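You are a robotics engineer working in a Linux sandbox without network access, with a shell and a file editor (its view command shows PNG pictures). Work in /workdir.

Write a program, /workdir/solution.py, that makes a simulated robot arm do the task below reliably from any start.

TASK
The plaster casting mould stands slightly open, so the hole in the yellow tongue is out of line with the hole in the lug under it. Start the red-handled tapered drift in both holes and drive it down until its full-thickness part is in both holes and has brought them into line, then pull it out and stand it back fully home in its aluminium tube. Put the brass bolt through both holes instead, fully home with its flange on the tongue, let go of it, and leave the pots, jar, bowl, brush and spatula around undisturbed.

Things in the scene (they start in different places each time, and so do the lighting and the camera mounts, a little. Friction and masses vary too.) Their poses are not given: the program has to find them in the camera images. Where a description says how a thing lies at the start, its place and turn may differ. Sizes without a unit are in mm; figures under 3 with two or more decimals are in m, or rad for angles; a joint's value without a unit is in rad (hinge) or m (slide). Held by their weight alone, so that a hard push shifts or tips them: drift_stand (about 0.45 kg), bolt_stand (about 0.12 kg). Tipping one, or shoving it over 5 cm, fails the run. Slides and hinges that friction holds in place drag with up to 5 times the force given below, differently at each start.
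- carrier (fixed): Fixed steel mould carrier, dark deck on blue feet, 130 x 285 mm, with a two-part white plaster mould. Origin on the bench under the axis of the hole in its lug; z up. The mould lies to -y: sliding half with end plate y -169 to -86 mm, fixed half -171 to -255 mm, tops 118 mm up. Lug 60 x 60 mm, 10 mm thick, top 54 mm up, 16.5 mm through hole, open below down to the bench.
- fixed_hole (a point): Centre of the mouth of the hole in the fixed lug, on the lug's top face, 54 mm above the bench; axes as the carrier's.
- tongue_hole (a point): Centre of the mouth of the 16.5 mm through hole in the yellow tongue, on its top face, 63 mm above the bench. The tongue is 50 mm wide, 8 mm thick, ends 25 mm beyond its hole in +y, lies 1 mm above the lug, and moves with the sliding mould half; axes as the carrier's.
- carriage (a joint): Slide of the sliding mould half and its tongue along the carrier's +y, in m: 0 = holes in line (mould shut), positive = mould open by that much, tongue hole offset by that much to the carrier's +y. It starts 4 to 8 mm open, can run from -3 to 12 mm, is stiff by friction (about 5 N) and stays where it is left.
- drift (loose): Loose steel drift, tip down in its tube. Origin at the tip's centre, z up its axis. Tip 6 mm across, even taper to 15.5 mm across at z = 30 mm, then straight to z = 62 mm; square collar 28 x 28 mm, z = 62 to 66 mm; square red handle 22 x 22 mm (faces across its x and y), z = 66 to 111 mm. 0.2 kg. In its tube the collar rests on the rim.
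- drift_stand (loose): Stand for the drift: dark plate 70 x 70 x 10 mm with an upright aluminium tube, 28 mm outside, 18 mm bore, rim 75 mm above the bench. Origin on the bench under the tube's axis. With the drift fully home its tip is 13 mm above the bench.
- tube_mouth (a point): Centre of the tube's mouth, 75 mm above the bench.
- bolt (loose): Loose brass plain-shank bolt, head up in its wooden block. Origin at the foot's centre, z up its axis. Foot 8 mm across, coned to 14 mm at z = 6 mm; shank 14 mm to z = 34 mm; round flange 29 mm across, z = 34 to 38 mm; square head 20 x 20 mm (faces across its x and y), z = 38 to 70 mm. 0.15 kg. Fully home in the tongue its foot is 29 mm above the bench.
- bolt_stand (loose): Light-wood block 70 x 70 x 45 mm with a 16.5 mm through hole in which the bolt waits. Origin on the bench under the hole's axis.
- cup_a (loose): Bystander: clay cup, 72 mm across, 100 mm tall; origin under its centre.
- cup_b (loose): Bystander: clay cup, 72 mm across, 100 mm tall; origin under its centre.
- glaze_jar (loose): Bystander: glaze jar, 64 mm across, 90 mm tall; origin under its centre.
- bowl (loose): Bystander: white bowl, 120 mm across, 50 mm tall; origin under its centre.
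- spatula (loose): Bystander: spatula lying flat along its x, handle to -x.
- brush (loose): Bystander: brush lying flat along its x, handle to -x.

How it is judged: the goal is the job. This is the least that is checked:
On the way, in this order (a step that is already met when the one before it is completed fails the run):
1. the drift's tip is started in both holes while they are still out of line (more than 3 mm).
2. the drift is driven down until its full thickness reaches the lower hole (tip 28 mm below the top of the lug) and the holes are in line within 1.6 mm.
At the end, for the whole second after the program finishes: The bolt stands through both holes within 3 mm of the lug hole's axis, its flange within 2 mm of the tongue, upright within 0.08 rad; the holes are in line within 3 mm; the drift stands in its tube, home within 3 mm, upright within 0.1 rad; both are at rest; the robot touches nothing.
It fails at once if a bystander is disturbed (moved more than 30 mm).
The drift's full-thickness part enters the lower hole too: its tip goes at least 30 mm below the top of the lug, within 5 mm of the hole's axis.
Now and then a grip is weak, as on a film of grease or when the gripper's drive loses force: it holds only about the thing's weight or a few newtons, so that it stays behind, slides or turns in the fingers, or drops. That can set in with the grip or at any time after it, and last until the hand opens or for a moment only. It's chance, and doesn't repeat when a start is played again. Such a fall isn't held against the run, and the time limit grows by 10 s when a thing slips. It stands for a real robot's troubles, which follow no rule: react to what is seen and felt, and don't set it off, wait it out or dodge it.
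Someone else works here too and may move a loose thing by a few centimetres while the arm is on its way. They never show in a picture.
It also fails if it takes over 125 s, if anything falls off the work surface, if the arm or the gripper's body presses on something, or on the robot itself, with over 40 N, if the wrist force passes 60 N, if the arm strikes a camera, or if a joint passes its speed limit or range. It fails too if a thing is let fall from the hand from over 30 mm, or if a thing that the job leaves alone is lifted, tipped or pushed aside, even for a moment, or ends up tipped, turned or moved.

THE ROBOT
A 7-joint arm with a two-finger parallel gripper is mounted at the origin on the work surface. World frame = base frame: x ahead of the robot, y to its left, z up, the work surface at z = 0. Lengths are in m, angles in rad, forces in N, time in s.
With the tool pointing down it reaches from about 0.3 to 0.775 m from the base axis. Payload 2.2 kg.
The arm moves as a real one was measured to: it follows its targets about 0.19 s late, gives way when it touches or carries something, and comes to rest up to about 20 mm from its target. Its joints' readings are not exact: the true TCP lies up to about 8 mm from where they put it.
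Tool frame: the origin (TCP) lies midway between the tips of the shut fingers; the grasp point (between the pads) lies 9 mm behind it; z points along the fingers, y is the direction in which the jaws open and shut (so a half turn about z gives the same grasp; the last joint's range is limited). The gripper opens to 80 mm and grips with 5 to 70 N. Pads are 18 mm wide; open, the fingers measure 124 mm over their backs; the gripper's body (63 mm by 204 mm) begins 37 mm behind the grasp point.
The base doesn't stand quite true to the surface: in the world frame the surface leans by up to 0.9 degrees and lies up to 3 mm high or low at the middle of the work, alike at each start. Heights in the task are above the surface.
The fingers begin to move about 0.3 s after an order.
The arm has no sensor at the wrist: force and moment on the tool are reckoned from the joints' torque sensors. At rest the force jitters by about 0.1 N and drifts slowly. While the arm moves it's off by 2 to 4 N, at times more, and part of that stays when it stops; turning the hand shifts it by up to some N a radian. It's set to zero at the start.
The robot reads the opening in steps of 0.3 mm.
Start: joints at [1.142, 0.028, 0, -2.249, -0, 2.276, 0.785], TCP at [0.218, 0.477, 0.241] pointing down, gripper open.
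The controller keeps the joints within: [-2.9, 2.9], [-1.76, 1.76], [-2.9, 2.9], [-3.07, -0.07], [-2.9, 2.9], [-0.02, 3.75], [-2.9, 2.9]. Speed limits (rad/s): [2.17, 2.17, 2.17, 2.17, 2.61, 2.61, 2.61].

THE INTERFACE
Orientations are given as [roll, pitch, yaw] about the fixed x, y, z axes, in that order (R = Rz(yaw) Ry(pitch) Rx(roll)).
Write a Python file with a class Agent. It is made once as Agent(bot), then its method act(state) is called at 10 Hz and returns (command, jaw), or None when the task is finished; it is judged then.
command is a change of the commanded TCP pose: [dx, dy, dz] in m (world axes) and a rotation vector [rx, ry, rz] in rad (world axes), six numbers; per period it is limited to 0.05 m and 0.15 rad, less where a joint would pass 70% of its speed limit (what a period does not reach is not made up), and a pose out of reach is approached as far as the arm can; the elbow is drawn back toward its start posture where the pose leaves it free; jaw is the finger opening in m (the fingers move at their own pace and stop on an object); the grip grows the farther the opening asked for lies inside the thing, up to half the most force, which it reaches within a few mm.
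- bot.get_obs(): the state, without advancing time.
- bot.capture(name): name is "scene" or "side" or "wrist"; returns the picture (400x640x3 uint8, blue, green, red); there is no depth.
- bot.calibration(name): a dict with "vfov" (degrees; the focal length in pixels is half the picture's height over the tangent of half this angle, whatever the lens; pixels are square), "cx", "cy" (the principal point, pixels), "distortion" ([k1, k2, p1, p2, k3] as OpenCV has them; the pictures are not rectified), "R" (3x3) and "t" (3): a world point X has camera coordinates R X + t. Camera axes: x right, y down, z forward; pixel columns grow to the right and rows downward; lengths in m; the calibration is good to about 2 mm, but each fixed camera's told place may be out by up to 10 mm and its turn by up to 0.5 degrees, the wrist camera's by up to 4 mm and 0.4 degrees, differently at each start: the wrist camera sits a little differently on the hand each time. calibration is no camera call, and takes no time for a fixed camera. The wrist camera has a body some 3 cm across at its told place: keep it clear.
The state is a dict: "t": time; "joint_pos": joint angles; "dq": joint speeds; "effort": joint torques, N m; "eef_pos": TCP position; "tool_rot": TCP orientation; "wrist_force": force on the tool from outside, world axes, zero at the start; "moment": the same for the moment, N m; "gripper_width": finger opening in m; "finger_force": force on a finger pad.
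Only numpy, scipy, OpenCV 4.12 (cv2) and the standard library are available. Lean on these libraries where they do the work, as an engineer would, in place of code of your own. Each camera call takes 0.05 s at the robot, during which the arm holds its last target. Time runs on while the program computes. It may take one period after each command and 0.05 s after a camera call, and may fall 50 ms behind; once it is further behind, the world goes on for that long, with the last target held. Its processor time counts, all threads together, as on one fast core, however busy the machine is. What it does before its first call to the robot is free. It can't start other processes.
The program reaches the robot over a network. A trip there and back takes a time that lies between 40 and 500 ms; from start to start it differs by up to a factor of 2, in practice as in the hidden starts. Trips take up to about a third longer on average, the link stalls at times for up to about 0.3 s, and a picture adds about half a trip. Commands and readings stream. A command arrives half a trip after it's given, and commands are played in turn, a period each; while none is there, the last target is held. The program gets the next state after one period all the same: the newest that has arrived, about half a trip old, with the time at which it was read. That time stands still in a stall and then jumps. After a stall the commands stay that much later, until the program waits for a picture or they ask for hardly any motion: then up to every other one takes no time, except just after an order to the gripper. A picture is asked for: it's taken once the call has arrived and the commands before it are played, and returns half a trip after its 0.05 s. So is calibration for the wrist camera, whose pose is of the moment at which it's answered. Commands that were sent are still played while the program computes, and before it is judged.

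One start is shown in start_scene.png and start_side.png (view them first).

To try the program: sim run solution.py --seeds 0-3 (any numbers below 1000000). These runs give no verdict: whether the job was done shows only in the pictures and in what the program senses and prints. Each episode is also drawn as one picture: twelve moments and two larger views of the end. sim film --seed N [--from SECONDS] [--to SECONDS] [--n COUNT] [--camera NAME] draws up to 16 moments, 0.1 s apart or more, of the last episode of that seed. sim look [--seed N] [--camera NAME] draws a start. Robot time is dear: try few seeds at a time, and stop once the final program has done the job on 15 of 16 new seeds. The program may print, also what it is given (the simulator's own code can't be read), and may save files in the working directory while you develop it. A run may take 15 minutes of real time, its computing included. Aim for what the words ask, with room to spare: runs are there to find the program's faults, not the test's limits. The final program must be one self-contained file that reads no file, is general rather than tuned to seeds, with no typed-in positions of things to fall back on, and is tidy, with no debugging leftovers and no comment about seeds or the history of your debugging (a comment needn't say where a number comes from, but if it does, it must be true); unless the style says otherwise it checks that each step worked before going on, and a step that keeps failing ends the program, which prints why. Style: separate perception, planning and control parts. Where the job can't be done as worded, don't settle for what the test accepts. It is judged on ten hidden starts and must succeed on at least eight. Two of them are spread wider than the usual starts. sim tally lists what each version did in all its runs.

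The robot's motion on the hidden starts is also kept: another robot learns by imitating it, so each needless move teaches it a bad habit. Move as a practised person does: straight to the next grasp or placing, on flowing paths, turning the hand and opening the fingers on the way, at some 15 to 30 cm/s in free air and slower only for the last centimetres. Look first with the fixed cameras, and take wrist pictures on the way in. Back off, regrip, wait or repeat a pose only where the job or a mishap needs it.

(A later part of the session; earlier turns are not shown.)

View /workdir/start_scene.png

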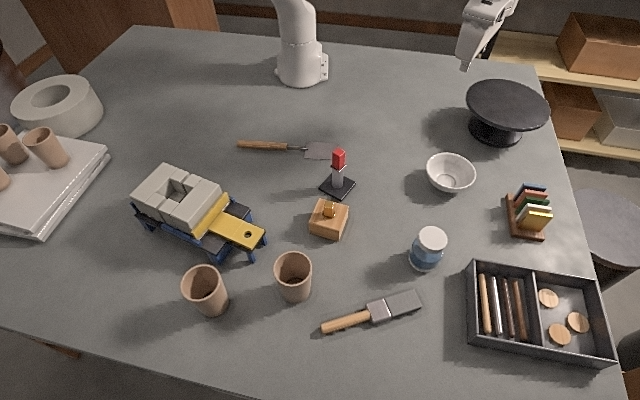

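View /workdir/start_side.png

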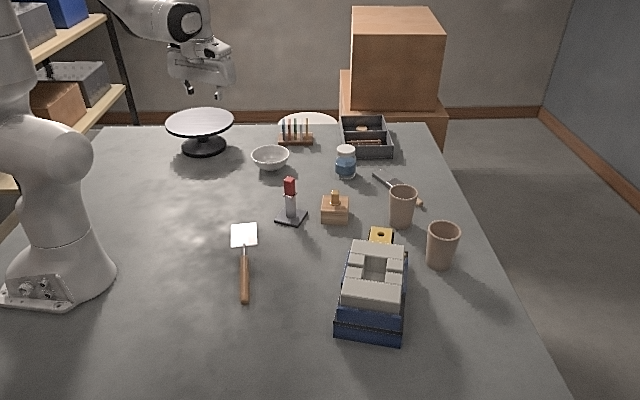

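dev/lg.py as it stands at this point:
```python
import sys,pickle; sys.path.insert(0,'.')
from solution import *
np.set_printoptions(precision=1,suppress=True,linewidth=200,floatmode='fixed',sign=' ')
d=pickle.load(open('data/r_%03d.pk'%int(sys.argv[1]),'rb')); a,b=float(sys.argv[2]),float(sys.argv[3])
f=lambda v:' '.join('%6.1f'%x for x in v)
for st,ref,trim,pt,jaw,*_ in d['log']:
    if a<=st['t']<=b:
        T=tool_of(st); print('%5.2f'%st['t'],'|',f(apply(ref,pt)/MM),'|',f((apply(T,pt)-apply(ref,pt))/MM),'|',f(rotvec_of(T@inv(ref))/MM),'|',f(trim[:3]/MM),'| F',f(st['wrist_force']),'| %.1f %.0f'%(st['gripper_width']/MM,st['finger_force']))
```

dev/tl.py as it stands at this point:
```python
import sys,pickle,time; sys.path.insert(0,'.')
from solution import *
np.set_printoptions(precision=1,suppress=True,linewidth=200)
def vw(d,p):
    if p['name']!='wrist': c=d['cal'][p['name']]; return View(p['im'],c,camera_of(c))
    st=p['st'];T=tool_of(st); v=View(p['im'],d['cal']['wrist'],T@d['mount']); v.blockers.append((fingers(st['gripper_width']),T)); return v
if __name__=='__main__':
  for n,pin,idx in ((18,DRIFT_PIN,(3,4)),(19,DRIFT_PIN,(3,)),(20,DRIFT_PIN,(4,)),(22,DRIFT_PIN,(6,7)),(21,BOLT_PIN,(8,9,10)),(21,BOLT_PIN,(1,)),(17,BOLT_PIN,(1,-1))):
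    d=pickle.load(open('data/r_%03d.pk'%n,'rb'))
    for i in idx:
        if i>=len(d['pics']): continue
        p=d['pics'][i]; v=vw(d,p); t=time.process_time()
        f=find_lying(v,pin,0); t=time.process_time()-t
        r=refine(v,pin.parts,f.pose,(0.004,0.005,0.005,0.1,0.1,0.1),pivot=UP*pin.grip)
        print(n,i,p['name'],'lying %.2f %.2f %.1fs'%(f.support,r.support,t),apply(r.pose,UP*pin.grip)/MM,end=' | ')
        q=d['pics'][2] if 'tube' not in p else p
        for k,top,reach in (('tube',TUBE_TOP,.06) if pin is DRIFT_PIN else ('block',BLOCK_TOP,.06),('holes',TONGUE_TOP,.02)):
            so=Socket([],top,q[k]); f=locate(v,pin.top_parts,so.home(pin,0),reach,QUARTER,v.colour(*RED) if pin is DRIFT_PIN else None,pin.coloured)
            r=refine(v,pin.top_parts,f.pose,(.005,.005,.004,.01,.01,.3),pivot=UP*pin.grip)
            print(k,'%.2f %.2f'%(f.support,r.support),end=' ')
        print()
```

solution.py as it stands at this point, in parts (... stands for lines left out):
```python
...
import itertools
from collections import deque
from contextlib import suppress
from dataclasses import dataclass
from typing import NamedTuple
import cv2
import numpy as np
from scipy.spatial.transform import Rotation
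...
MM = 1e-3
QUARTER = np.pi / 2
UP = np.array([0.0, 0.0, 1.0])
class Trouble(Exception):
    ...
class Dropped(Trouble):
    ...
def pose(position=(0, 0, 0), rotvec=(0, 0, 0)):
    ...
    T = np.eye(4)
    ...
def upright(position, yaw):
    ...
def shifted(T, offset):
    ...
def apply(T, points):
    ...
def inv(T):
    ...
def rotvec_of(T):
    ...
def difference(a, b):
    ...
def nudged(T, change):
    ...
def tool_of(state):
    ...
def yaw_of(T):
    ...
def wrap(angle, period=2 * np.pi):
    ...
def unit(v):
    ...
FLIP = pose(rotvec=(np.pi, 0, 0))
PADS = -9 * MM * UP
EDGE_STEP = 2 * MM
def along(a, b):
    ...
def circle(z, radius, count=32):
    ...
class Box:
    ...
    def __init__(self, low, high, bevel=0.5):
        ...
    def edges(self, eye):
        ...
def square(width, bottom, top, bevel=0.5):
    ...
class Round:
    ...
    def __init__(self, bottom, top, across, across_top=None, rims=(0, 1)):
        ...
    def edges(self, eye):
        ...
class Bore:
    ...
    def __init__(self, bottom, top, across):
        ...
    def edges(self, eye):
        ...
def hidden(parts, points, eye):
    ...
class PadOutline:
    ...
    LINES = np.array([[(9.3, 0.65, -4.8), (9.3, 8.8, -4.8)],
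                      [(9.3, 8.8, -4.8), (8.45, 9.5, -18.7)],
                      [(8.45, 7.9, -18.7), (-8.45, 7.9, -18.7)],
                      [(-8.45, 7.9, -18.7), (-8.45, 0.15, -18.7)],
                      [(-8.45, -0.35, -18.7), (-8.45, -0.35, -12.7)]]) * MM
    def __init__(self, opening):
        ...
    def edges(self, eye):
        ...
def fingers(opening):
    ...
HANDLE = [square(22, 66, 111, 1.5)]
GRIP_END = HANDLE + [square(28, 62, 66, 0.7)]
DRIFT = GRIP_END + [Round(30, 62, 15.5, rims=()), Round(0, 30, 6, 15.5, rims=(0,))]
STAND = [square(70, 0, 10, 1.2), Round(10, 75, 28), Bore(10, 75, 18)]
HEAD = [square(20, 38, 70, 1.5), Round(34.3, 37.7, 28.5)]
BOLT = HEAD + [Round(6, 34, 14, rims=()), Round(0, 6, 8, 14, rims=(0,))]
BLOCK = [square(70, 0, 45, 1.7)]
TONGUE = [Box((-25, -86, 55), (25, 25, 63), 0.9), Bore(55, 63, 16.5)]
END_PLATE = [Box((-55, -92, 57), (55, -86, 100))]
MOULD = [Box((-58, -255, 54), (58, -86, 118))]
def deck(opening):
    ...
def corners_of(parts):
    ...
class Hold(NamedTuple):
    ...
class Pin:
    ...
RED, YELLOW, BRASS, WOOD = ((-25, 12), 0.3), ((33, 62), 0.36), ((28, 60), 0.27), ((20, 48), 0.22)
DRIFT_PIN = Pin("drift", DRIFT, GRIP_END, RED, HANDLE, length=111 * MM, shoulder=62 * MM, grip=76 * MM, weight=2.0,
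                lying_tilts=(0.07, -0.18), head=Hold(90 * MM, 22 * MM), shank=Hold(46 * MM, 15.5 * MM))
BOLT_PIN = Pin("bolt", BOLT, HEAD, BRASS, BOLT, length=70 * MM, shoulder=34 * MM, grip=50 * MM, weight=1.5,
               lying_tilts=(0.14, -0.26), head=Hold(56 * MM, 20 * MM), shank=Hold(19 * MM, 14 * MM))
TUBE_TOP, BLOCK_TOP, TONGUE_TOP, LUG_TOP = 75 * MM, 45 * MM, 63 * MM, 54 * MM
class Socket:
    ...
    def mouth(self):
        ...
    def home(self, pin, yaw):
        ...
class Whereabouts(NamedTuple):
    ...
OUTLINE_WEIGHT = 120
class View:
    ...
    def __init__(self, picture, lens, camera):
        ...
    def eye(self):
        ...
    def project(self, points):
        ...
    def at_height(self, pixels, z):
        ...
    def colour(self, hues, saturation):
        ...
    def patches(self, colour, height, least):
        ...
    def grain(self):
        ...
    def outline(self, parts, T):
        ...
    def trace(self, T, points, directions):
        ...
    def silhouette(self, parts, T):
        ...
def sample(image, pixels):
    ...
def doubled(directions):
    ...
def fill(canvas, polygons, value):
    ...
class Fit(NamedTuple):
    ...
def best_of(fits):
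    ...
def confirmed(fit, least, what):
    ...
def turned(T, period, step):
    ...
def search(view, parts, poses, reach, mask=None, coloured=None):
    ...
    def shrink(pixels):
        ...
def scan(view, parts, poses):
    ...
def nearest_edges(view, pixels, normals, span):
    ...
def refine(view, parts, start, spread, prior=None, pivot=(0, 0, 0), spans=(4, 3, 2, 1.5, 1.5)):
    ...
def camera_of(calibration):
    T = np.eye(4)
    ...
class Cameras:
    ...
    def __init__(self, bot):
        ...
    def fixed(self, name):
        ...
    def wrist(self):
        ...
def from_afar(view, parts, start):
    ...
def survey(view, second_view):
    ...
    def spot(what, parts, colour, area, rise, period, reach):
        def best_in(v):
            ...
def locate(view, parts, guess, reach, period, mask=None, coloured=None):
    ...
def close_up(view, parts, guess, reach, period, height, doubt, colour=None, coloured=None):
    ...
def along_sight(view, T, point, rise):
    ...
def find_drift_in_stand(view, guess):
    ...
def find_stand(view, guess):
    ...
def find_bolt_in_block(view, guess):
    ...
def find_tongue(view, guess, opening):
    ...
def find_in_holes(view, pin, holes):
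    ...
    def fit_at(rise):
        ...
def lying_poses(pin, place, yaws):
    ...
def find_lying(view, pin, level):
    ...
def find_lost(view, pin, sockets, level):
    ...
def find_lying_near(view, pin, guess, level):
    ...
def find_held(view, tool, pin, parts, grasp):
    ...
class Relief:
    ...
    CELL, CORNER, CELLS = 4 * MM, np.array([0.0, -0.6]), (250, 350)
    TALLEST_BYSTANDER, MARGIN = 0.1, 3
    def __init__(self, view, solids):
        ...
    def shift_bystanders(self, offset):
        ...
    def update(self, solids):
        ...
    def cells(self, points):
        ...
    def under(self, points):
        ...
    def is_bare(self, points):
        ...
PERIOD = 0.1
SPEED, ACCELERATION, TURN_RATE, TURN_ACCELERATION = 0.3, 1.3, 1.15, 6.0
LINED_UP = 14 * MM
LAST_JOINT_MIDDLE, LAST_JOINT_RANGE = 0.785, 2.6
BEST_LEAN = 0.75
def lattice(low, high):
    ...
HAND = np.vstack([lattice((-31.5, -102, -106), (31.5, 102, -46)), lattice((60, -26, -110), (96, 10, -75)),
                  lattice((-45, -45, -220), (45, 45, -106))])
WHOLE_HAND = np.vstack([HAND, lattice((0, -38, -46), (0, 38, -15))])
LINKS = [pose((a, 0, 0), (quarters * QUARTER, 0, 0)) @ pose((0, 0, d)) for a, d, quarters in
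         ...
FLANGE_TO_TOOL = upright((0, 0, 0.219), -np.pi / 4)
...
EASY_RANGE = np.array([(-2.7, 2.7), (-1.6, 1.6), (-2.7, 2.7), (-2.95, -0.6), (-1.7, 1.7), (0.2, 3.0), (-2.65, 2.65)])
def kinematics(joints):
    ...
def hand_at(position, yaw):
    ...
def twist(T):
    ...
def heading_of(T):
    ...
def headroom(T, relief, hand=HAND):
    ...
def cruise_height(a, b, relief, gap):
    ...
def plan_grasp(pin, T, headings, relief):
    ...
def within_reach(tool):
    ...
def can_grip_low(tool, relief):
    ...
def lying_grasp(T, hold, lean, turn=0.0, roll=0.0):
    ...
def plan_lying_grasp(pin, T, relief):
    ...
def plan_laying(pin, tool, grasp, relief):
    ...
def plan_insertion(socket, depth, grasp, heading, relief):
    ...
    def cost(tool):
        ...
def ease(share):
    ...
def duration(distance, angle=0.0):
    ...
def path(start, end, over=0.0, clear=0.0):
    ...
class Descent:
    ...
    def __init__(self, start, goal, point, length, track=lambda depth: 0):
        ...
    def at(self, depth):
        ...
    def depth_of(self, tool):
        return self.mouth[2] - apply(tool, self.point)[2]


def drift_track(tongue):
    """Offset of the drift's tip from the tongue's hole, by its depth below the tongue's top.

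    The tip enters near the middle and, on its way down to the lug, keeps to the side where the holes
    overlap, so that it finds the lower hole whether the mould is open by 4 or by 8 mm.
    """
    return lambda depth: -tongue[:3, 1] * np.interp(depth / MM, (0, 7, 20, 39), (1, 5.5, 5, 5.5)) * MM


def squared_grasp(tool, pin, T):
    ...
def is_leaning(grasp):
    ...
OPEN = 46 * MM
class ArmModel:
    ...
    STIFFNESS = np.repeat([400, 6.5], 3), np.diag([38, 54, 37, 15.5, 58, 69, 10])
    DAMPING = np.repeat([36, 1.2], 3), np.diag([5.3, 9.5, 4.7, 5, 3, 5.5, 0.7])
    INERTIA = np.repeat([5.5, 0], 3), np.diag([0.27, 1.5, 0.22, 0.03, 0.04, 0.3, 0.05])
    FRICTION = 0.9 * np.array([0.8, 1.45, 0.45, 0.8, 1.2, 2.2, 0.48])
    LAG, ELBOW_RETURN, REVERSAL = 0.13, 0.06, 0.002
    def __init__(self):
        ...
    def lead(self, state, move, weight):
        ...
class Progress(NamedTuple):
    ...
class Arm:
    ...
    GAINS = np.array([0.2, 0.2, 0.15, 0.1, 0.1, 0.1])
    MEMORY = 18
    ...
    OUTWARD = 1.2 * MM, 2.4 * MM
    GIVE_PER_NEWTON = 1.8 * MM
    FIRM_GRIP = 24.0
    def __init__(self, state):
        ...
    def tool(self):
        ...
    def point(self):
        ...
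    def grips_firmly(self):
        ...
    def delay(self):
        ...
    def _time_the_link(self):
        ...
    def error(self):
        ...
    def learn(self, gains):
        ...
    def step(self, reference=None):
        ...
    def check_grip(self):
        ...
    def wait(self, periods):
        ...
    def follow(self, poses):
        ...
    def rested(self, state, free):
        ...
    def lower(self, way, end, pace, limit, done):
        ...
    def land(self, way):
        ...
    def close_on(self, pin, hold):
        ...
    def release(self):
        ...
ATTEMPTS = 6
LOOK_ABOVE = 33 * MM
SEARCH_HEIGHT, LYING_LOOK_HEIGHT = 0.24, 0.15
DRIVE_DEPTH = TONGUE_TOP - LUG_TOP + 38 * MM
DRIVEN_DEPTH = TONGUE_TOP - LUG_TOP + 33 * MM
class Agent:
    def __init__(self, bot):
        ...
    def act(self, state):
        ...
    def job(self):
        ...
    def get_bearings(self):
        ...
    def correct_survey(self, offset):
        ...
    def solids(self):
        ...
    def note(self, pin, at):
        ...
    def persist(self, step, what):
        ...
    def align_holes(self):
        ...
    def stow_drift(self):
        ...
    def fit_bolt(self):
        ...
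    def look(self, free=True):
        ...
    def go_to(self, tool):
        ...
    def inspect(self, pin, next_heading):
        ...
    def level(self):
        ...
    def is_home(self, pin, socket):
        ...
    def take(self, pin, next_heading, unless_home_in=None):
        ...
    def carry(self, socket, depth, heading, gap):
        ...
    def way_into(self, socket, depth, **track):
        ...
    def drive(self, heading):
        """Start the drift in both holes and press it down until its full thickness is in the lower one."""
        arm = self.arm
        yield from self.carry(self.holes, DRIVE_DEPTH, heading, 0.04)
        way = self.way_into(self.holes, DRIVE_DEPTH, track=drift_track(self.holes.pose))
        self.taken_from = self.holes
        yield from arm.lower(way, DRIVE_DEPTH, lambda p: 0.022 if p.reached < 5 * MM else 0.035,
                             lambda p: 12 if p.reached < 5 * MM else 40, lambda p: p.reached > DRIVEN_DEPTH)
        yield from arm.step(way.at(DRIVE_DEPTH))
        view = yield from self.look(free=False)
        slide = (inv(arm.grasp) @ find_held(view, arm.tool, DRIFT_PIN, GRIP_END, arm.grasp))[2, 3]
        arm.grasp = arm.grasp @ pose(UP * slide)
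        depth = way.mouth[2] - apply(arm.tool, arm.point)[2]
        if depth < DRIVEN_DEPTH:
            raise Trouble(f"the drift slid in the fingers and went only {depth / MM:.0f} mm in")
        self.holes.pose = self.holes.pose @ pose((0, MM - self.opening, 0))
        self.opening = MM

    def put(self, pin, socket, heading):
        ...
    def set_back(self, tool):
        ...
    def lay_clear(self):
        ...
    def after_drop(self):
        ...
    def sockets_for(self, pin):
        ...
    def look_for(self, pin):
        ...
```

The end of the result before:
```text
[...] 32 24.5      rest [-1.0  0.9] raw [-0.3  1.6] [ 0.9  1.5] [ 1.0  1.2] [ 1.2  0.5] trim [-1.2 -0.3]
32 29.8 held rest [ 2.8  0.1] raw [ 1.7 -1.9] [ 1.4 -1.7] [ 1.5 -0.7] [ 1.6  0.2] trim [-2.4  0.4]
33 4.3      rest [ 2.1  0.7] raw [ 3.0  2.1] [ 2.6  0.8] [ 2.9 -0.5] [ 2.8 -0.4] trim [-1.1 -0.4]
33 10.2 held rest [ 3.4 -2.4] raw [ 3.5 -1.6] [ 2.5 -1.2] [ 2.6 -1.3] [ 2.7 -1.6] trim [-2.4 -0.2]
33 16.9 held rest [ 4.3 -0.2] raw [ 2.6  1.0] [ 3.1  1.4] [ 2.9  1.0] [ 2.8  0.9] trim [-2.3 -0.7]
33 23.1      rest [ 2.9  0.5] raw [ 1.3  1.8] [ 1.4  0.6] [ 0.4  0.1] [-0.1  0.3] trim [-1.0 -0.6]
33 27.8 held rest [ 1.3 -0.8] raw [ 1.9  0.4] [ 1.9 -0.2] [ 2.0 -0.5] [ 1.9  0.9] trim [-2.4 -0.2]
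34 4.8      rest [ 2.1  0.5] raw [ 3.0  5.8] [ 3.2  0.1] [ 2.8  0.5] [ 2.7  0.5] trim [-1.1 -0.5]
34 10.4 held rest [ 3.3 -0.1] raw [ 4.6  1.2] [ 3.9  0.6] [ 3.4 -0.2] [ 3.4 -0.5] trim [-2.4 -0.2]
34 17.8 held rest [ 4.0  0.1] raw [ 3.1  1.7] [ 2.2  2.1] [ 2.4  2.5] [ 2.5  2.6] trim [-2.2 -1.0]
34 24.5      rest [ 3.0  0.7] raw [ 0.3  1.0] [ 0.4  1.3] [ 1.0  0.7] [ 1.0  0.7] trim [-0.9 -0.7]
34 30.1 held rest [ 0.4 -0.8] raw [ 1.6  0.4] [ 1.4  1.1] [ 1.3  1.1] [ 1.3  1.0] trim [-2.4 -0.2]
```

```bash
cd /workdir && grep -A14 "seed 24" /tmp/a.log | head -16 | cut -c1-150; python3 dev/lg.py 31 11 14 | cut -c1-160; cat > dev/tv.py <<'E'
import sys; sys.path.insert(0,'dev')
from tl import *
out=[]
for a in sys.argv[1:]:
    n,i=map(int,a.split(':')); d=pickle.load(open('data/r_%03d.pk'%n,'rb')); p=d['pics'][i]; v=vw(d,p); T=tool_of(p['st'])
    pin=BOLT_PIN if p['st']['gripper_width']<.021 else DRIFT_PIN; op=MM if pin is BOLT_PIN else 6*MM
    g=find_held(v,T,pin,pin.parts,p['grasp']); H=find_tongue(v,p['holes'],op); print(a,(T@g)[:3,3]/MM,apply(H,UP*.063)/MM,rotvec_of(H)*1e3,d['mount'][:3,3]/MM)
    im=cv2.resize((v.image*255).clip(0,255).astype(np.uint8),None,fx=3,fy=3,interpolation=cv2.INTER_CUBIC)
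    for parts,TT,c in ((pin.parts,T@g,(0,255,0)),(TONGUE+deck(op),H,(255,0,255))):
        v.blockers=v.blockers[:1] if parts is pin.parts else v.blockers+[(pin.parts,T@g)]
        for x in v.project(apply(TT,v.outline(parts,TT)[0])): cv2.circle(im,tuple(int(a) for a in x*3+1.5),1,c,-1)
    out.append(im[100:1100,500:1500])
cv2.imwrite('pics/m.png',np.hstack(out))
E
python3 dev/tv.py 31:3 31:4
```

View /workdir/pics/m.png

```text
seed 24: ran (43.22 s, 2.59 s of it while the program computed)
  peaks (forces smoothed over 0.04 s; joint_speed as a share of its limit): {'wrist_N': 13.14, 'joint_speed': 0.54}
  printed:
    /workdir/data/r_031.pk
      0.0 drift 1.42 [383.5 396.3  13. ] -0.15
      0.0 tongue 1.33 [417.4 102.7  -0. ] 0.00
      0.0 bolt's block 1.60 [568.8 245.3  -0. ] 0.00
      4.1 drift 0.89 [384.9 393.2  13.9] 0.04
      6.2 lowered [35.  -7.8  0.2  0. ] delay 7
      9.9 drift in the hand 0.86 [417.7  96.9 101.3] 0.02
         grasp [-2.4  0.  74.6] -> [-3.1  0.1 74.6] [-0.1  8.   0.7]
      9.9 tongue 0.79 [416.5  89.9  -3. ] -0.00
    Trying again: blocked at a depth of 2 mm by 13 N.
      14.5 drift in the hand 0.83 [418.5  91.  102.1] -0.00
         grasp [-3.1  0.1 74.6] -> [-3.4  0.1 75.2] [-0.4  8.7  0. ]
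--
11.12 |  418.0   94.3   93.0 |   -0.3    2.8    8.4 |   -7.1   -4.4   10.7 |   -2.3   -0.6    2.4 | F   -0.3    1.7   -0.5 | 21.6 35
11.22 |  418.1   91.2   87.0 |   -0.4    5.9   14.4 |   -7.9   -9.8   10.8 |   -2.3   -0.6    2.4 | F   -0.3    1.7   -0.4 | 21.6 35
11.32 |  418.3   88.9   81.0 |   -0.6    8.2   20.4 |   -8.5  -13.7   10.7 |   -2.3   -0.6    2.4 | F   -0.3    1.7   -0.5 | 21.6 35
11.43 |  418.3   88.6   75.0 |   -0.6    8.5   26.4 |   -8.6  -14.3   10.8 |   -2.3   -0.6    2.4 | F   -0.3    1.6   -0.4 | 21.6 35
11.51 |  418.3   88.6   72.8 |   -0.6    8.5   28.6 |   -8.6  -14.3   10.7 |   -2.3   -0.6    2.4 | F   -0.2    1.7   -0.4 | 21.6 35
11.62 |  418.3   88.6   70.6 |   -0.6    8.4   30.7 |   -8.5  -14.3   10.4 |   -2.3   -0.6    2.4 | F   -0.8    2.5   -0.1 | 21.6 35
11.72 |  418.3   88.6   68.4 |   -0.2    7.3   31.6 |   -8.7  -13.9    9.2 |   -2.3   -0.6    2.4 | F   -0.6    2.9   -1.5 | 21.6 35
11.82 |  418.3   88.6   66.2 |    0.0    5.2   30.6 |   -8.4  -11.8    8.4 |   -2.3   -0.6    2.4 | F    1.6    2.0   -1.3 | 21.6 35
11.92 |  418.3   88.6   64.1 |    0.2    2.8   28.2 |   -7.7   -8.5    8.1 |   -2.3   -0.6    2.4 | F   -0.3    1.4    1.3 | 21.6 35
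12.03 |  418.3   87.2   61.9 |    0.4    1.4   24.3 |   -6.8   -4.6    7.8 |   -2.3   -0.6    2.4 | F    0.3    1.7   -1.2 | 21.6 35
12.11 |  418.3   85.8   59.7 |    0.6    1.5   21.6 |   -6.1   -2.7    7.9 |   -2.4   -0.3    2.3 | F   -0.7    1.4   -1.0 | 21.6 35
12.21 |  418.3   84.4   57.5 |    0.6    2.4   18.8 |   -5.5   -1.2    8.0 |   -2.5   -0.0    2.3 | F   -0.5    0.5   -1.0 | 21.6 35
12.32 |  418.3   84.2   55.3 |    0.6    2.7   17.1 |   -5.0   -0.4    8.2 |   -2.6    0.2    2.3 | F   -0.0    1.7    0.0 | 21.6 35
12.42 |  418.3   84.2   53.1 |    0.6    2.6   17.1 |   -4.7   -0.1    8.2 |   -2.7    0.3    2.3 | F   -0.9    1.1   -0.7 | 21.6 35
12.51 |  418.3   84.3   50.9 |    0.6    2.6   17.3 |   -4.4   -0.2    8.2 |   -2.7    0.3    2.3 | F    0.4    1.3   -0.4 | 21.6 35
12.62 |  418.3   84.4   48.7 |    0.6    2.4   17.2 |   -4.2   -0.3    8.2 |   -2.7    0.3    2.3 | F    0.1    0.8    0.1 | 21.6 35
12.72 |  418.3   84.5   46.5 |    0.6    1.8   17.1 |   -3.9   -0.4    7.9 |   -2.7    0.3    2.3 | F    0.3    0.7   -1.3 | 21.6 35
12.82 |  418.3   84.6   44.8 |    1.2    1.5   18.0 |   -2.1   -2.3    7.4 |   -2.7    0.3    2.3 | F   -1.6    0.9    3.4 | 21.6 35
12.91 |  418.3   84.6   43.3 |    1.4    1.4   19.6 |   -0.5   -2.8    7.0 |   -2.7    0.3    2.3 | F   -2.1    1.5    4.1 | 21.6 35
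13.03 |  418.3   84.5   42.1 |    1.6    1.5   20.6 |    1.5   -4.0    6.6 |   -2.7    0.3    2.3 | F   -2.7    1.3    6.2 | 21.6 35
13.12 |  418.3   84.5   41.3 |    1.7    1.6   21.3 |    3.0   -5.3    6.1 |   -2.7    0.3    2.3 | F   -4.1    1.0    8.1 | 21.6 35
13.22 |  418.3   84.5   40.7 |    1.9    1.6   21.7 |    4.4   -6.6    5.8 |   -2.7    0.3    2.3 | F   -3.7    0.6   10.6 | 21.6 35
13.32 |  418.3   87.5   65.7 |    2.0   -1.3   -3.4 |    5.6   -7.8    5.6 |   -2.7    0.3    2.3 | F   -4.0    0.8   11.9 | 21.6 35
13.43 |  418.3   87.5   74.4 |    2.1   -1.2  -12.2 |    6.9   -9.4    5.3 |   -2.7    0.3    2.3 | F   -4.3    1.3   13.6 | 21.6 35
13.51 |  418.3   87.5   85.8 |    2.3   -1.0  -23.8 |    7.9  -11.1    5.4 |   -2.7    0.3    2.3 | F   -5.2    0.9   13.6 | 21.6 35
13.61 |  418.3   87.7   97.5 |    0.6   -0.3  -38.8 |    8.9   -9.7    7.0 |   -2.7    0.3    2.3 | F   -0.5    2.2    0.8 | 21.6 35
13.72 |  418.3   89.6  107.0 |   -1.7   -1.5  -57.4 |    6.2   -6.7   24.3 |   -2.7    0.3    2.3 | F    0.1    4.0   -0.1 | 21.6 35
13.82 |  418.3   89.6  111.9 |   -2.3   -0.5  -68.0 |    4.6   -5.5   26.4 |   -2.7    0.3    2.3 | F   -0.2    3.0    2.4 | 21.6 35
13.92 |  418.3   89.6  109.3 |   -2.1   -0.2  -67.2 |    4.1   -6.1   27.1 |   -2.7    0.3    2.3 | F   -2.5    2.1   -1.0 | 21.6 35
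31:3 [417.7  96.9 101.3] [418.4  89.5  64. ] [ 2.5  2.1 -3.7] [ 73.6  -5.1 -94.6]
31:4 [418.5  91.  102.1] [417.5  91.   64.4] [-3.2 -7.3 -0.7] [ 73.6  -5.1 -94.6]
```

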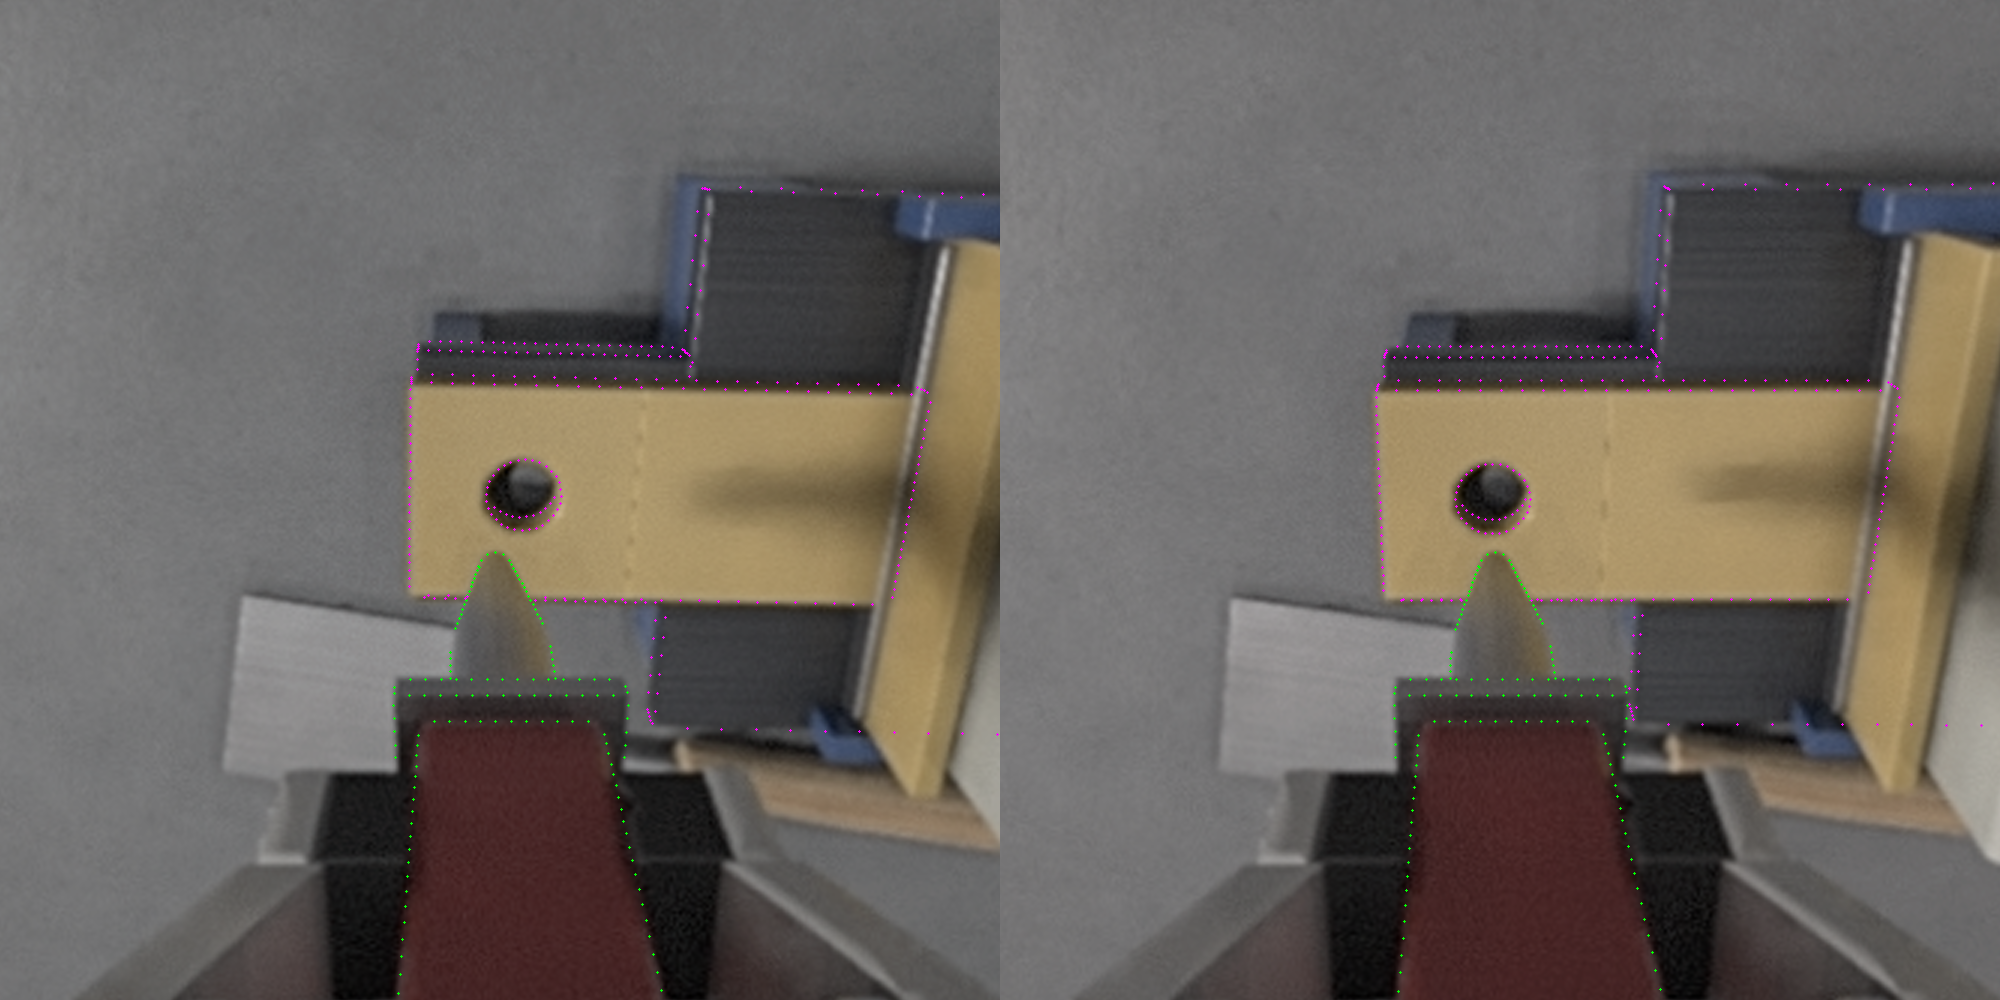

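```bash
cd /workdir && python3 - <<'E'
import sys,pickle; sys.path.insert(0,'dev')
from tl import *
np.set_printoptions(precision=1,floatmode='fixed',sign=' ',suppress=True)
for n in (28,31,32,33,34,29,30):
    d=pickle.load(open('data/r_%03d.pk'%n,'rb')); L=d['log']; t=np.array([l[0]['t'] for l in L])
    for p in d['pics'][2:]:
        st=p['st']; i=np.searchsorted(t,st['t']-1e-6); 
        if i>=len(L): i=len(L)-1; L=L+[(st,)]; i+=1
        a,b=L[i-1][0],L[i][0]; P=lambda s:np.array(s['eef_pos'])/MM
        J=kinematics(st['joint_pos'])[1]
        print(n,'last %.2f'%a['t'],(P(a)-P(st)),'pic %.2f'%st['t'],'v',(J@st['dq'])[:3]/MM,'next %.2f'%b['t'],P(b)-P(st))
E
```

```text
28 last 4.35 [-22.9   8.3  11.5] pic 5.10 v [ 0.2  0.6  0.3] next 5.43 [ 0.0  0.0 -0.0]
28 last 10.12 [-5.1 29.1 16.8] pic 10.91 v [-0.1 -0.8 -0.4] next 11.30 [-0.0  0.2  0.0]
28 last 14.90 [ 0.3  1.5  2.7] pic 15.68 v [-0.2  0.1  0.0] next 16.08 [-0.0  0.0  0.0]
28 last 19.68 [ 0.1  0.0  2.1] pic 20.46 v [ 0.6  0.1  9.1] next 20.72 [ 0.0 -0.0  1.1]
28 last 23.11 [  8.7 -91.1   2.8] pic 24.04 v [-1.1  1.6  0.7] next 24.47 [ 0.2 -0.1  0.0]
28 last 31.17 [-2.0  2.7 24.9] pic 31.94 v [ 0.6  0.3  0.9] next 32.23 [-0.0  0.0 -0.0]
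28 last 36.14 [ 15.7  13.2  25.7] pic 36.92 v [-0.1 -0.1 -0.2] next 37.24 [ 0.0 -0.0  0.0]
28 last 41.25 [  0.7   0.4 -25.1] pic 42.02 v [-0.2 -0.0 -0.1] next 42.02 [ 0.0  0.0  0.0]
31 last 4.12 [-23.2   8.7  11.7] pic 4.88 v [ 0.4 -0.0  0.2] next 5.20 [ 0.0  0.0  0.0]
31 last 9.90 [-4.9 26.6 16.8] pic 10.66 v [ 0.7 -0.3  0.6] next 11.12 [-0.0  0.2  0.0]
31 last 14.53 [ 0.6  0.7  4.5] pic 15.30 v [-0.2  0.4 -0.1] next 15.75 [-0.0 -0.0  0.0]
31 last 19.34 [ 0.1  0.0  2.7] pic 20.11 v [-0.4 -0.2  7.1] next 20.38 [ 0.0 -0.0  1.0]
31 last 22.77 [  6.3 -73.8   3.3] pic 23.66 v [ 0.1  0.2  0.4] next 24.07 [ 0.2 -0.2  0.0]
31 last 30.66 [-6.1  7.2 30.3] pic 31.42 v [ 0.1 -0.2  0.1] next 31.71 [ 0.0 -0.0  0.0]
31 last 35.62 [ 15.9  13.1  25.5] pic 36.38 v [ 0.3 -1.6 -0.2] next 36.71 [ 0.0 -0.1  0.0]
31 last 40.70 [  2.4  -0.1 -25.6] pic 41.45 v [ 0.0 -0.1 -0.1] next 41.45 [ 0.0  0.0  0.0]
32 last 3.97 [-6.1 10.0  6.6] pic 4.58 v [ 0.1 -1.3 -0.5] next 4.91 [-0.0  0.1  0.0]
32 last 9.71 [-2.2 14.1 17.4] pic 10.36 v [-0.3 -0.7 -0.2] next 10.82 [ 0.0  0.2 -0.0]
32 last 14.22 [ 0.1 -0.0  1.4] pic 14.86 v [-0.2  0.1 -0.2] next 15.10 [-0.0  0.0  0.0]
32 last 17.60 [ 10.2 -20.1   1.3] pic 18.25 v [ 0.6  1.8 -1.7] next 18.63 [ 0.2 -0.0 -0.1]
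32 last 24.53 [-3.0  1.2 16.6] pic 25.16 v [ 0.2 -0.2  0.5] next 25.45 [ 0.0  0.0 -0.0]
32 last 29.75 [  3.5   4.2  21.1] pic 30.38 v [ 0.1 -0.6 -0.1] next 30.74 [ 0.0 -0.0  0.0]
32 last 34.54 [ -0.6   0.5 -17.8] pic 35.17 v [-0.1  0.4 -0.1] next 35.17 [ 0.0  0.0  0.0]
33 last 4.35 [-4.5  2.7  1.4] pic 4.82 v [ 0.6 -4.2 -1.1] next 5.20 [ 0.1 -0.4 -0.0]
33 last 10.20 [ 0.5  1.1  6.4] pic 10.67 v [ 0.3 -0.1 -0.0] next 11.07 [ 0.0  0.1  0.0]
33 last 14.47 [ 0.1 -0.0  1.4] pic 14.95 v [ 0.1  0.4  0.1] next 15.18 [-0.0 -0.0 -0.0]
33 last 16.88 [-10.6 -15.0  -0.6] pic 17.37 v [ 1.5  1.1  2.2] next 17.75 [ 0.0  0.0  0.1]
33 last 23.14 [ 2.8 -2.3 21.8] pic 23.76 v [ 0.5  0.3  0.3] next 24.02 [-0.0  0.1 -0.0]
33 last 27.83 [-0.8  4.2 13.2] pic 28.31 v [ 0.7 -4.1  0.1] next 28.70 [ 0.0  0.0  0.0]
33 last 32.41 [ 0.6 -0.5 -5.3] pic 32.89 v [ 0.0  0.1 -0.1] next 32.89 [ 0.0  0.0  0.0]
34 last 4.79 [-11.5   2.6   4.1] pic 5.45 v [ 1.9 -4.4 -0.2] next 5.83 [ 0.0 -0.1 -0.0]
34 last 10.43 [-2.1  8.1 12.0] pic 11.08 v [-0.2 -0.8  0.2] next 11.50 [ 0.0  0.0 -0.0]
34 last 14.82 [ 0.0  0.1  0.1] pic 15.47 v [-0.2  0.1  0.2] next 15.72 [-0.0  0.0 -0.0]
34 last 17.83 [ -4.1 -41.1   1.8] pic 18.49 v [ 1.0  0.8  1.9] next 18.88 [ 0.1  0.0  0.1]
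34 last 24.48 [ 1.6 -0.7 22.6] pic 25.13 v [ 0.2 -1.3 -0.7] next 25.43 [ 0.0 -0.0  0.0]
34 last 30.13 [-2.6  9.1 16.9] pic 30.79 v [-0.1 -0.7  0.2] next 31.17 [ 0.0 -0.0 -0.0]
34 last 35.06 [ -0.6   0.3 -19.0] pic 35.73 v [-0.6  0.0 -0.5] next 35.73 [ 0.0  0.0  0.0]
29 last 3.69 [-7.2  2.9  1.5] pic 4.17 v [ 0.5 -1.3 -0.3] next 4.54 [ 0.1 -0.2  0.0]
29 last 8.95 [-5.6 14.4 15.8] pic 9.58 v [ 2.8 -1.5  2.1] next 10.04 [ 0.3 -0.5  0.1]
29 last 13.43 [ 0.1  0.0  2.4] pic 13.92 v [ 0.4  0.4  0.5] next 14.15 [ 0.0 -0.0  0.0]
29 last 16.05 [  6.2 -12.1  -0.2] pic 16.52 v [-0.5  1.6 -0.2] next 16.92 [ 0.0  0.0  0.0]
29 last 22.42 [ 0.7  0.1  6.6] pic 22.88 v [ 0.8 -0.1  0.7] next 23.23 [-0.0  0.0 -0.0]
29 last 26.93 [-2.5  1.9  7.6] pic 27.40 v [ 1.1 -0.7  0.7] next 27.74 [ 0.0  0.0  0.0]
29 last 31.44 [ 0.3 -0.6 -7.6] pic 31.90 v [ 0.4 -0.1 -0.0] next 31.90 [ 0.0  0.0  0.0]
30 last 4.48 [-3.2  0.1  1.3] pic 4.93 v [ 1.6 -6.7 -1.8] next 5.36 [ 0.1 -0.3 -0.1]
30 last 9.27 [ -3.2   0.7 -23.7] pic 9.90 v [ 0.5  0.2  0.7] next 10.24 [ 0.0 -0.0  0.0]
30 last 14.53 [ 1.9  0.3  8.6] pic 14.98 v [-0.2  3.8 -0.0] next 15.39 [ 0.0  0.1  0.0]
30 last 19.09 [ 0.5  0.3  2.2] pic 19.53 v [ 0.2  0.3  7.1] next 19.79 [-0.0  0.1  3.4]
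30 last 20.99 [ 0.9  0.1  5.4] pic 21.45 v [-0.0  0.7 -0.3] next 21.86 [-0.0 -0.0 -0.0]
30 last 25.46 [ 0.1 -0.0  1.3] pic 25.93 v [ 0.1  0.0  0.4] next 26.13 [-0.0 -0.0 -0.0]
30 last 28.25 [ -6.8 -11.6   0.0] pic 28.70 v [ 1.9 -0.2  2.7] next 29.09 [ 0.1  0.0  0.1]
30 last 34.98 [ 1.5 -0.6 11.3] pic 35.45 v [-1.8  2.1 -0.3] next 35.73 [-0.1  0.2  0.0]
30 last 40.23 [-1.4  1.1 11.0] pic 40.68 v [ 1.3  2.6  1.3] next 41.05 [ 0.1  0.1  0.0]
30 last 44.65 [ 0.2  0.4 -5.1] pic 45.11 v [ 0.3  1.0  0.5] next 45.11 [ 0.0  0.0  0.0]
```

```bash
cd /workdir && python3 - <<'E'
p='dev/b.py'; s=open(p).read()
s=s.replace("(0, 7, 20, 39), (1, 5.5, 5, 5.5))","(2, 8.5), (0, 5.5))")
s=s.replace("The tip enters near the middle","The tip enters in the middle")
open(p,'w').write(s)
p='dev/d.py'; s=open(p).read()
s=s.replace('''lambda p: 0.022 if p.reached < 5 * MM else 0.035,
                             lambda p: 12 if p.reached < 5 * MM else 40, lambda p: p.reached > DRIVEN_DEPTH)''','''lambda p: 0.022 if p.reached < 5 * MM else 0.035,
                             lambda p: np.interp(p.reached / MM, (4, 10, 14), (10, 16, 40)),
                             lambda p: p.reached > DRIVEN_DEPTH)''')
open(p,'w').write(s)
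E
cat dev/[abcd].py > solution.py; sim run dev/rec.py --seeds 24,28-30 > /tmp/a.log; grep -v "grasp\|in the hand" /tmp/a.log | cut -c1-150
```

```text
seed 24: ran (38.78 s, 2.27 s of it while the program computed)
  peaks (forces smoothed over 0.04 s; joint_speed as a share of its limit): {'wrist_N': 11.05, 'joint_speed': 0.54}
  printed:
    /workdir/data/r_035.pk
      0.0 drift 1.42 [383.5 396.3  13. ] -0.15
      0.0 tongue 1.33 [417.4 102.7  -0. ] 0.00
      0.0 bolt's block 1.60 [568.8 245.3  -0. ] 0.00
      4.2 drift 0.88 [385.  393.2  14.3] 0.05
      6.4 lowered [35.  -0.1  0.6  0. ] delay 8
      10.1 tongue 0.81 [416.4  90.   -3.1] -0.00
      14.7 lowered [49.  42.   4.5  0. ] delay 8
      18.3 drift's stand 0.63 [386.7 393.1   0.1] 0.22
      22.9 lowered [66.  62.   2.3  0.2] delay 8
      26.1 bolt's block 0.71 [573.1 236.8   3.7] 0.00
      26.1 bolt 0.76 [572.4 238.2  14.7] -0.05
      28.1 lowered [ 20.  -17.3  -0.8   0. ] delay 9
      31.2 tongue 0.74 [416.   86.3  -0.7] 0.00
      34.9 lowered [40.4 31.7  4.3  0.2] delay 8
      36.2 bolt 0.85 [415.7  86.1  30.1] -0.01
    Done: the bolt is home and the drift is back in its tube.
seed 28: ran (46.17 s, 2.83 s of it while the program computed)
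  peaks (forces smoothed over 0.04 s; joint_speed as a share of its limit): {'wrist_N': 12.2, 'joint_speed': 0.52}
  printed:
    /workdir/data/r_038.pk
      0.0 drift 1.25 [524.4 393.7  13. ] -0.15
      0.0 tongue 1.33 [459.9 142.7  -0. ] -0.45
      0.0 bolt's block 1.43 [636.2 263.2  -0. ] 0.60
      4.0 drift 0.81 [529.1 380.7  15.2] 0.04
      6.2 lowered [35.   3.3 -0.5  0. ] delay 7
      9.7 tongue 0.73 [460.7 123.    0. ] -0.47
      14.2 lowered [47.  43.8  1.2  0. ] delay 7
      17.4 drift's stand 0.61 [532.9 379.5   2.1] -0.03
      21.8 lowered [66.  62.3  3.   0.2] delay 7
      24.5 bolt's block 0.83 [643.4 245.4   3.8] 0.64
      24.5 bolt 0.80 [642.4 245.6  14.7] 0.53
      26.3 lowered [ 20.  -16.1   0.1   0. ] delay 7
      29.4 tongue 0.74 [457.9 122.1  -0.3] -0.47
    Trying again: blocked at a depth of 31 mm by 45 N.
      34.2 tongue 0.81 [458.2 122.2   0.5] -0.47
    Trying again: blocked at a depth of 31 mm by 34 N.
      38.9 tongue 0.87 [458.5 122.2   0.6] -0.47
      42.4 lowered [41.2 30.4  6.7  0.2] delay 7
      43.7 bolt 0.85 [457.4 122.   31.1] -0.47
    Done: the bolt is home and the drift is back in its tube.
seed 29: ran (40.79 s, 2.39 s of it while the program computed)
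  peaks (forces smoothed over 0.04 s; joint_speed as a share of its limit): {'wrist_N': 10.44, 'joint_speed': 0.61}
  printed:
    /workdir/data/r_036.pk
      0.0 drift 1.49 [468.5 324.8  13. ] -0.30
      0.0 tongue 1.28 [487.1 -20.2  -0. ] -0.15
      0.0 bolt's block 1.49 [588.5 236.8  -0. ] 0.30
      3.8 drift 0.79 [461.6 326.6  14.8] -0.47
      5.7 lowered [35.   2.8  0.4  0. ] delay 6
      9.6 tongue 0.81 [480.3 -27.7   3.3] -0.24
      14.2 lowered [48.  44.4  3.2  0. ] delay 6
      17.7 drift's stand 0.69 [464.2 325.1   1.2] -0.32
      21.9 lowered [67.4 62.1  3.5  0.2] delay 7
      24.1 bolt's block 0.92 [585.3 236.9   3.8] 0.32
      24.1 bolt 0.70 [584.5 237.2  14.7] 0.18
      25.8 lowered [20.  -9.2  2.2  0. ] delay 7
      29.1 tongue 0.81 [478.3 -30.5   0.3] -0.23
    Trying again: blocked at a depth of 33 mm by 29 N.
      33.8 tongue 0.72 [478.4 -30.5   0.8] -0.24
      37.1 lowered [38.  33.   3.3  0.2] delay 7
      38.5 bolt 0.73 [477.  -31.1  30.5] -0.21
    Done: the bolt is home and the drift is back in its tube.
seed 30: ran (35.9 s, 2.32 s of it while the program computed)
  peaks (forces smoothed over 0.04 s; joint_speed as a share of its limit): {'wrist_N': 8.68, 'joint_speed': 0.47}
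  printed:
    /workdir/data/r_037.pk
      0.0 drift 1.53 [575.5 190.3  13. ] 0.15
      0.0 tongue 1.28 [483.5  38.8  -0. ] 0.15
      0.0 bolt's block 1.56 [566.4 309.4  -0. ] -0.75
      4.7 drift 0.79 [576.8 180.2  15.1] 0.14
      6.7 lowered [35.   1.2  0.2  0. ] delay 7
      9.8 tongue 0.93 [485.1  25.5   2.2] 0.08
      14.1 lowered [47.3 43.5  3.5  0. ] delay 7
      16.9 drift's stand 0.65 [579.7 180.    1.8] -0.09
      21.1 lowered [66.  62.2  2.5  0.2] delay 7
      23.5 bolt's block 0.90 [570.6 301.4   2.8] -0.73
      23.5 bolt 0.70 [569.4 301.1  13.8] -0.66
      25.3 lowered [ 20.  -14.4   0.9   0. ] delay 8
      28.8 tongue 0.92 [483.9  21.2   0.7] 0.08
      32.2 lowered [38.  34.9  0.   0.2] delay 7
      33.6 bolt 0.86 [483.6  20.9  31.3] 0.09
    Done: the bolt is home and the drift is back in its tube.
seed 24 drawn, picture: /workdir/pics/film_59_24.png
seed 28 drawn, picture: /workdir/pics/film_59_28.png
seed 29 drawn, picture: /workdir/pics/film_59_29.png
seed 30 drawn, picture: /workdir/pics/film_59_30.png
4 run
```

```bash
cd /workdir && python3 dev/lg.py 38 31.3 33.4 | cut -c1-160; echo;  python3 dev/lg.py 36 31.5 33 | cut -c1-160; python3 - <<'E'
import pickle,numpy as np
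for n in range(13,39):
    L=pickle.load(open('/workdir/data/r_%03d.pk'%n,'rb'))['log']; F=np.array([np.linalg.norm(l[0]['wrist_force']) for l in L]); print(n,[(round(L[i][0]['t'],1),np.round(F[i-1:i+2]).tolist()) for i in np.where(F>15)[0]])
E
```

```text
31.34 |  457.7  122.3   54.4 |   -0.4    0.1   21.1 |    5.9    1.5   -9.6 |   -2.3   -0.6    3.9 | F    0.4    1.2    0.3 | 19.6 35
31.44 |  457.7  122.3   51.6 |   -0.7    0.4   20.6 |    5.1    2.4   -9.9 |   -2.2   -0.7    3.9 | F   -0.4   -0.2    0.5 | 19.6 35
31.54 |  457.7  122.3   48.8 |   -0.8    0.5   20.7 |    4.6    2.8  -10.0 |   -2.1   -0.7    3.9 | F    0.3   -1.0    0.8 | 19.6 35
31.64 |  457.7  122.3   46.0 |   -0.8    0.5   20.8 |    4.4    2.8  -10.1 |   -2.1   -0.7    3.9 | F    0.7    0.2    0.8 | 19.6 35
31.74 |  457.7  122.3   43.2 |   -0.7    0.4   21.0 |    4.2    2.6  -10.1 |   -2.1   -0.7    3.9 | F    0.2   -1.2    1.0 | 19.6 35
31.84 |  457.7  122.3   40.4 |   -0.7    0.4   21.0 |    4.0    2.5  -10.1 |   -2.1   -0.7    3.9 | F    1.3   -0.9    1.2 | 19.6 35
31.94 |  457.7  122.3   34.4 |   -0.6    0.8   24.3 |    4.5    1.6   -9.9 |   -2.1   -0.7    3.9 | F   -0.0    0.7    0.7 | 19.6 35
32.03 |  457.7  122.3   29.0 |   -0.7    0.8   27.1 |    4.3    1.8   -9.6 |   -2.1   -0.7    3.9 | F   -0.2    1.2    0.6 | 19.6 35
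32.13 |  457.7  122.3   26.1 |   -0.6    0.8   27.2 |    4.2    1.2   -9.0 |   -2.1   -0.7    3.9 | F   -0.1    0.9    1.6 | 19.6 35
32.24 |  457.7  122.3   25.2 |   -0.6    0.8   25.1 |    4.1    0.6   -8.3 |   -2.1   -0.7    3.9 | F    0.0    0.1   -0.3 | 19.6 35
32.34 |  457.7  122.3   25.2 |   -0.7    0.8   22.3 |    4.1    0.3   -8.1 |   -2.1   -0.7    3.9 | F    0.6    0.5   -0.1 | 19.6 35
32.44 |  457.7  122.3   25.2 |   -0.8    0.8   19.6 |    4.1    0.1   -7.9 |   -2.1   -0.7    3.9 | F   -0.3    0.6   -0.4 | 19.6 35
32.54 |  457.7  122.3   25.2 |   -0.9    0.9   16.6 |    4.2   -0.2   -7.9 |   -2.1   -0.7    3.9 | F    0.2   -0.9    0.7 | 19.6 35
32.62 |  457.7  122.3   25.2 |   -1.0    0.9   13.4 |    4.5   -0.5   -7.9 |   -2.1   -0.7    3.9 | F   -0.4    1.3    0.2 | 19.6 35
32.74 |  457.7  122.3   36.2 |   -1.2    1.1   -3.5 |    4.9   -1.6   -7.7 |   -2.1   -0.7    3.9 | F  -14.4   -4.6   45.8 | 19.6 35
32.84 |  457.7  122.3   45.4 |    0.4    1.0  -12.5 |    5.7   -6.8   -8.0 |   -2.1   -0.7    3.9 | F   -1.6   -0.3    3.8 | 19.6 35
32.94 |  457.7  122.3   58.5 |    0.4    1.0  -25.6 |    5.6   -6.8   -7.9 |   -2.1   -0.7    3.9 | F   -1.1   -0.9    4.4 | 19.6 35
33.04 |  457.7  122.3   73.3 |    0.4    1.1  -40.4 |    5.6   -6.8   -7.9 |   -2.1   -0.7    3.9 | F   -1.3   -0.7    4.5 | 19.6 35
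33.14 |  457.7  122.3   88.1 |    0.4    1.0  -55.2 |    5.6   -6.8  -11.3 |   -2.1   -0.7    3.9 | F   -1.3   -0.6    4.5 | 19.6 35
33.23 |  457.7  122.3  100.7 |    0.4    1.0  -67.8 |    5.6   -6.8  -14.8 |   -2.1   -0.7    3.9 | F   -1.2   -0.7    4.5 | 19.6 35
33.34 |  457.7  122.3  109.3 |    0.5    1.1  -76.1 |    5.8   -7.3  -14.8 |   -2.1   -0.7    3.9 | F   -0.1   -0.2   -1.6 | 19.6 35

31.57 |  478.2  -30.3   30.8 |   -0.6   -0.3   24.8 |    7.4    4.8   -1.8 |   -2.2    0.4    3.7 | F   -0.8    0.6    0.8 | 19.6 35
31.66 |  478.2  -30.3   27.3 |   -0.5   -0.0   25.7 |    7.1    4.3   -0.3 |   -2.2    0.4    3.7 | F   -0.2    0.4   -0.0 | 19.6 35
31.77 |  478.2  -30.3   25.6 |   -0.6    0.2   24.3 |    6.9    4.1    0.2 |   -2.2    0.4    3.7 | F   -0.2    0.5    0.2 | 19.6 35
31.86 |  478.2  -30.3   25.6 |   -0.6    0.1   21.8 |    6.9    4.0   -0.0 |   -2.2    0.4    3.7 | F    0.8    1.7    0.0 | 19.6 35
31.96 |  478.2  -30.3   25.6 |   -0.7   -0.1   18.8 |    6.8    3.9   -0.6 |   -2.2    0.4    3.7 | F    0.9    1.0    0.6 | 19.6 35
32.06 |  478.2  -30.3   25.6 |   -0.9   -0.2   14.6 |    6.6    3.8   -0.8 |   -2.2    0.4    3.7 | F    0.5    0.4   -0.0 | 19.6 35
32.16 |  478.2  -30.3   25.6 |   -1.1    0.0    9.3 |    6.6    3.5   -0.7 |   -2.2    0.4    3.7 | F   -1.0    0.4   -0.1 | 19.6 35
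32.26 |  478.2  -30.3   33.7 |   -1.4    0.2   -3.5 |    6.6    3.2   -0.7 |   -2.2    0.4    3.7 | F   -7.0    4.2   28.6 | 19.6 35
32.36 |  478.2  -30.3   43.0 |    0.1    0.4  -12.6 |    6.6   -2.2   -0.5 |   -2.2    0.4    3.7 | F    0.7    0.2    2.6 | 19.6 35
32.46 |  478.2  -30.3   56.1 |    0.2    0.3  -25.7 |    6.5   -2.8   -0.7 |   -2.2    0.4    3.7 | F    0.6    0.8    2.4 | 19.6 35
32.56 |  478.2  -30.3   71.2 |    0.2    0.3  -40.8 |    6.5   -2.8   -0.6 |   -2.2    0.4    3.7 | F    0.4    0.8    2.9 | 19.6 35
32.67 |  478.2  -30.3   86.2 |    0.2    0.3  -55.8 |    6.5   -2.8   -0.7 |   -2.2    0.4    3.7 | F    0.4    0.6    2.8 | 19.6 35
32.76 |  478.2  -30.3   99.3 |    0.3    0.3  -68.9 |    6.5   -3.0   -0.7 |   -2.2    0.4    3.7 | F    0.7    0.4    0.7 | 19.6 35
32.86 |  478.2  -30.3  108.6 |    0.1    0.4  -76.4 |    7.0   -1.6   -2.7 |   -2.2    0.4    3.7 | F    1.0    0.7   -2.6 | 19.6 35
32.96 |  478.2  -30.3  112.0 |   -0.2    0.8  -74.4 |    8.2    0.9   -7.2 |   -2.2    0.4    3.7 | F   -0.0    0.0   -4.5 | 19.6 35
13 [(24.6, [14.0, 15.0, 16.0]), (24.7, [15.0, 16.0, 14.0]), (24.9, [14.0, 15.0, 15.0]), (25.0, [15.0, 15.0, 3.0])]
14 []
15 []
16 []
17 []
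18 []
19 []
20 []
21 []
22 []
23 []
24 []
25 [(47.6, [15.0, 16.0, 17.0]), (47.7, [16.0, 17.0, 17.0]), (47.8, [17.0, 17.0, 18.0]), (47.9, [17.0, 18.0, 18.0]), (48.0, [18.0, 18.0, 19.0]), (48.1, [18.0, 19.0, 7.0])]
26 []
27 []
28 [(13.9, [14.0, 16.0, 16.0]), (14.0, [16.0, 16.0, 17.0]), (14.1, [16.0, 17.0, 17.0]), (14.2, [17.0, 17.0, 8.0])]
29 []
30 []
31 []
32 []
33 []
34 []
35 []
36 [(32.3, [1.0, 30.0, 3.0])]
37 []
38 [(32.7, [1.0, 48.0, 4.0]), (37.5, [1.0, 36.0, 7.0])]
```

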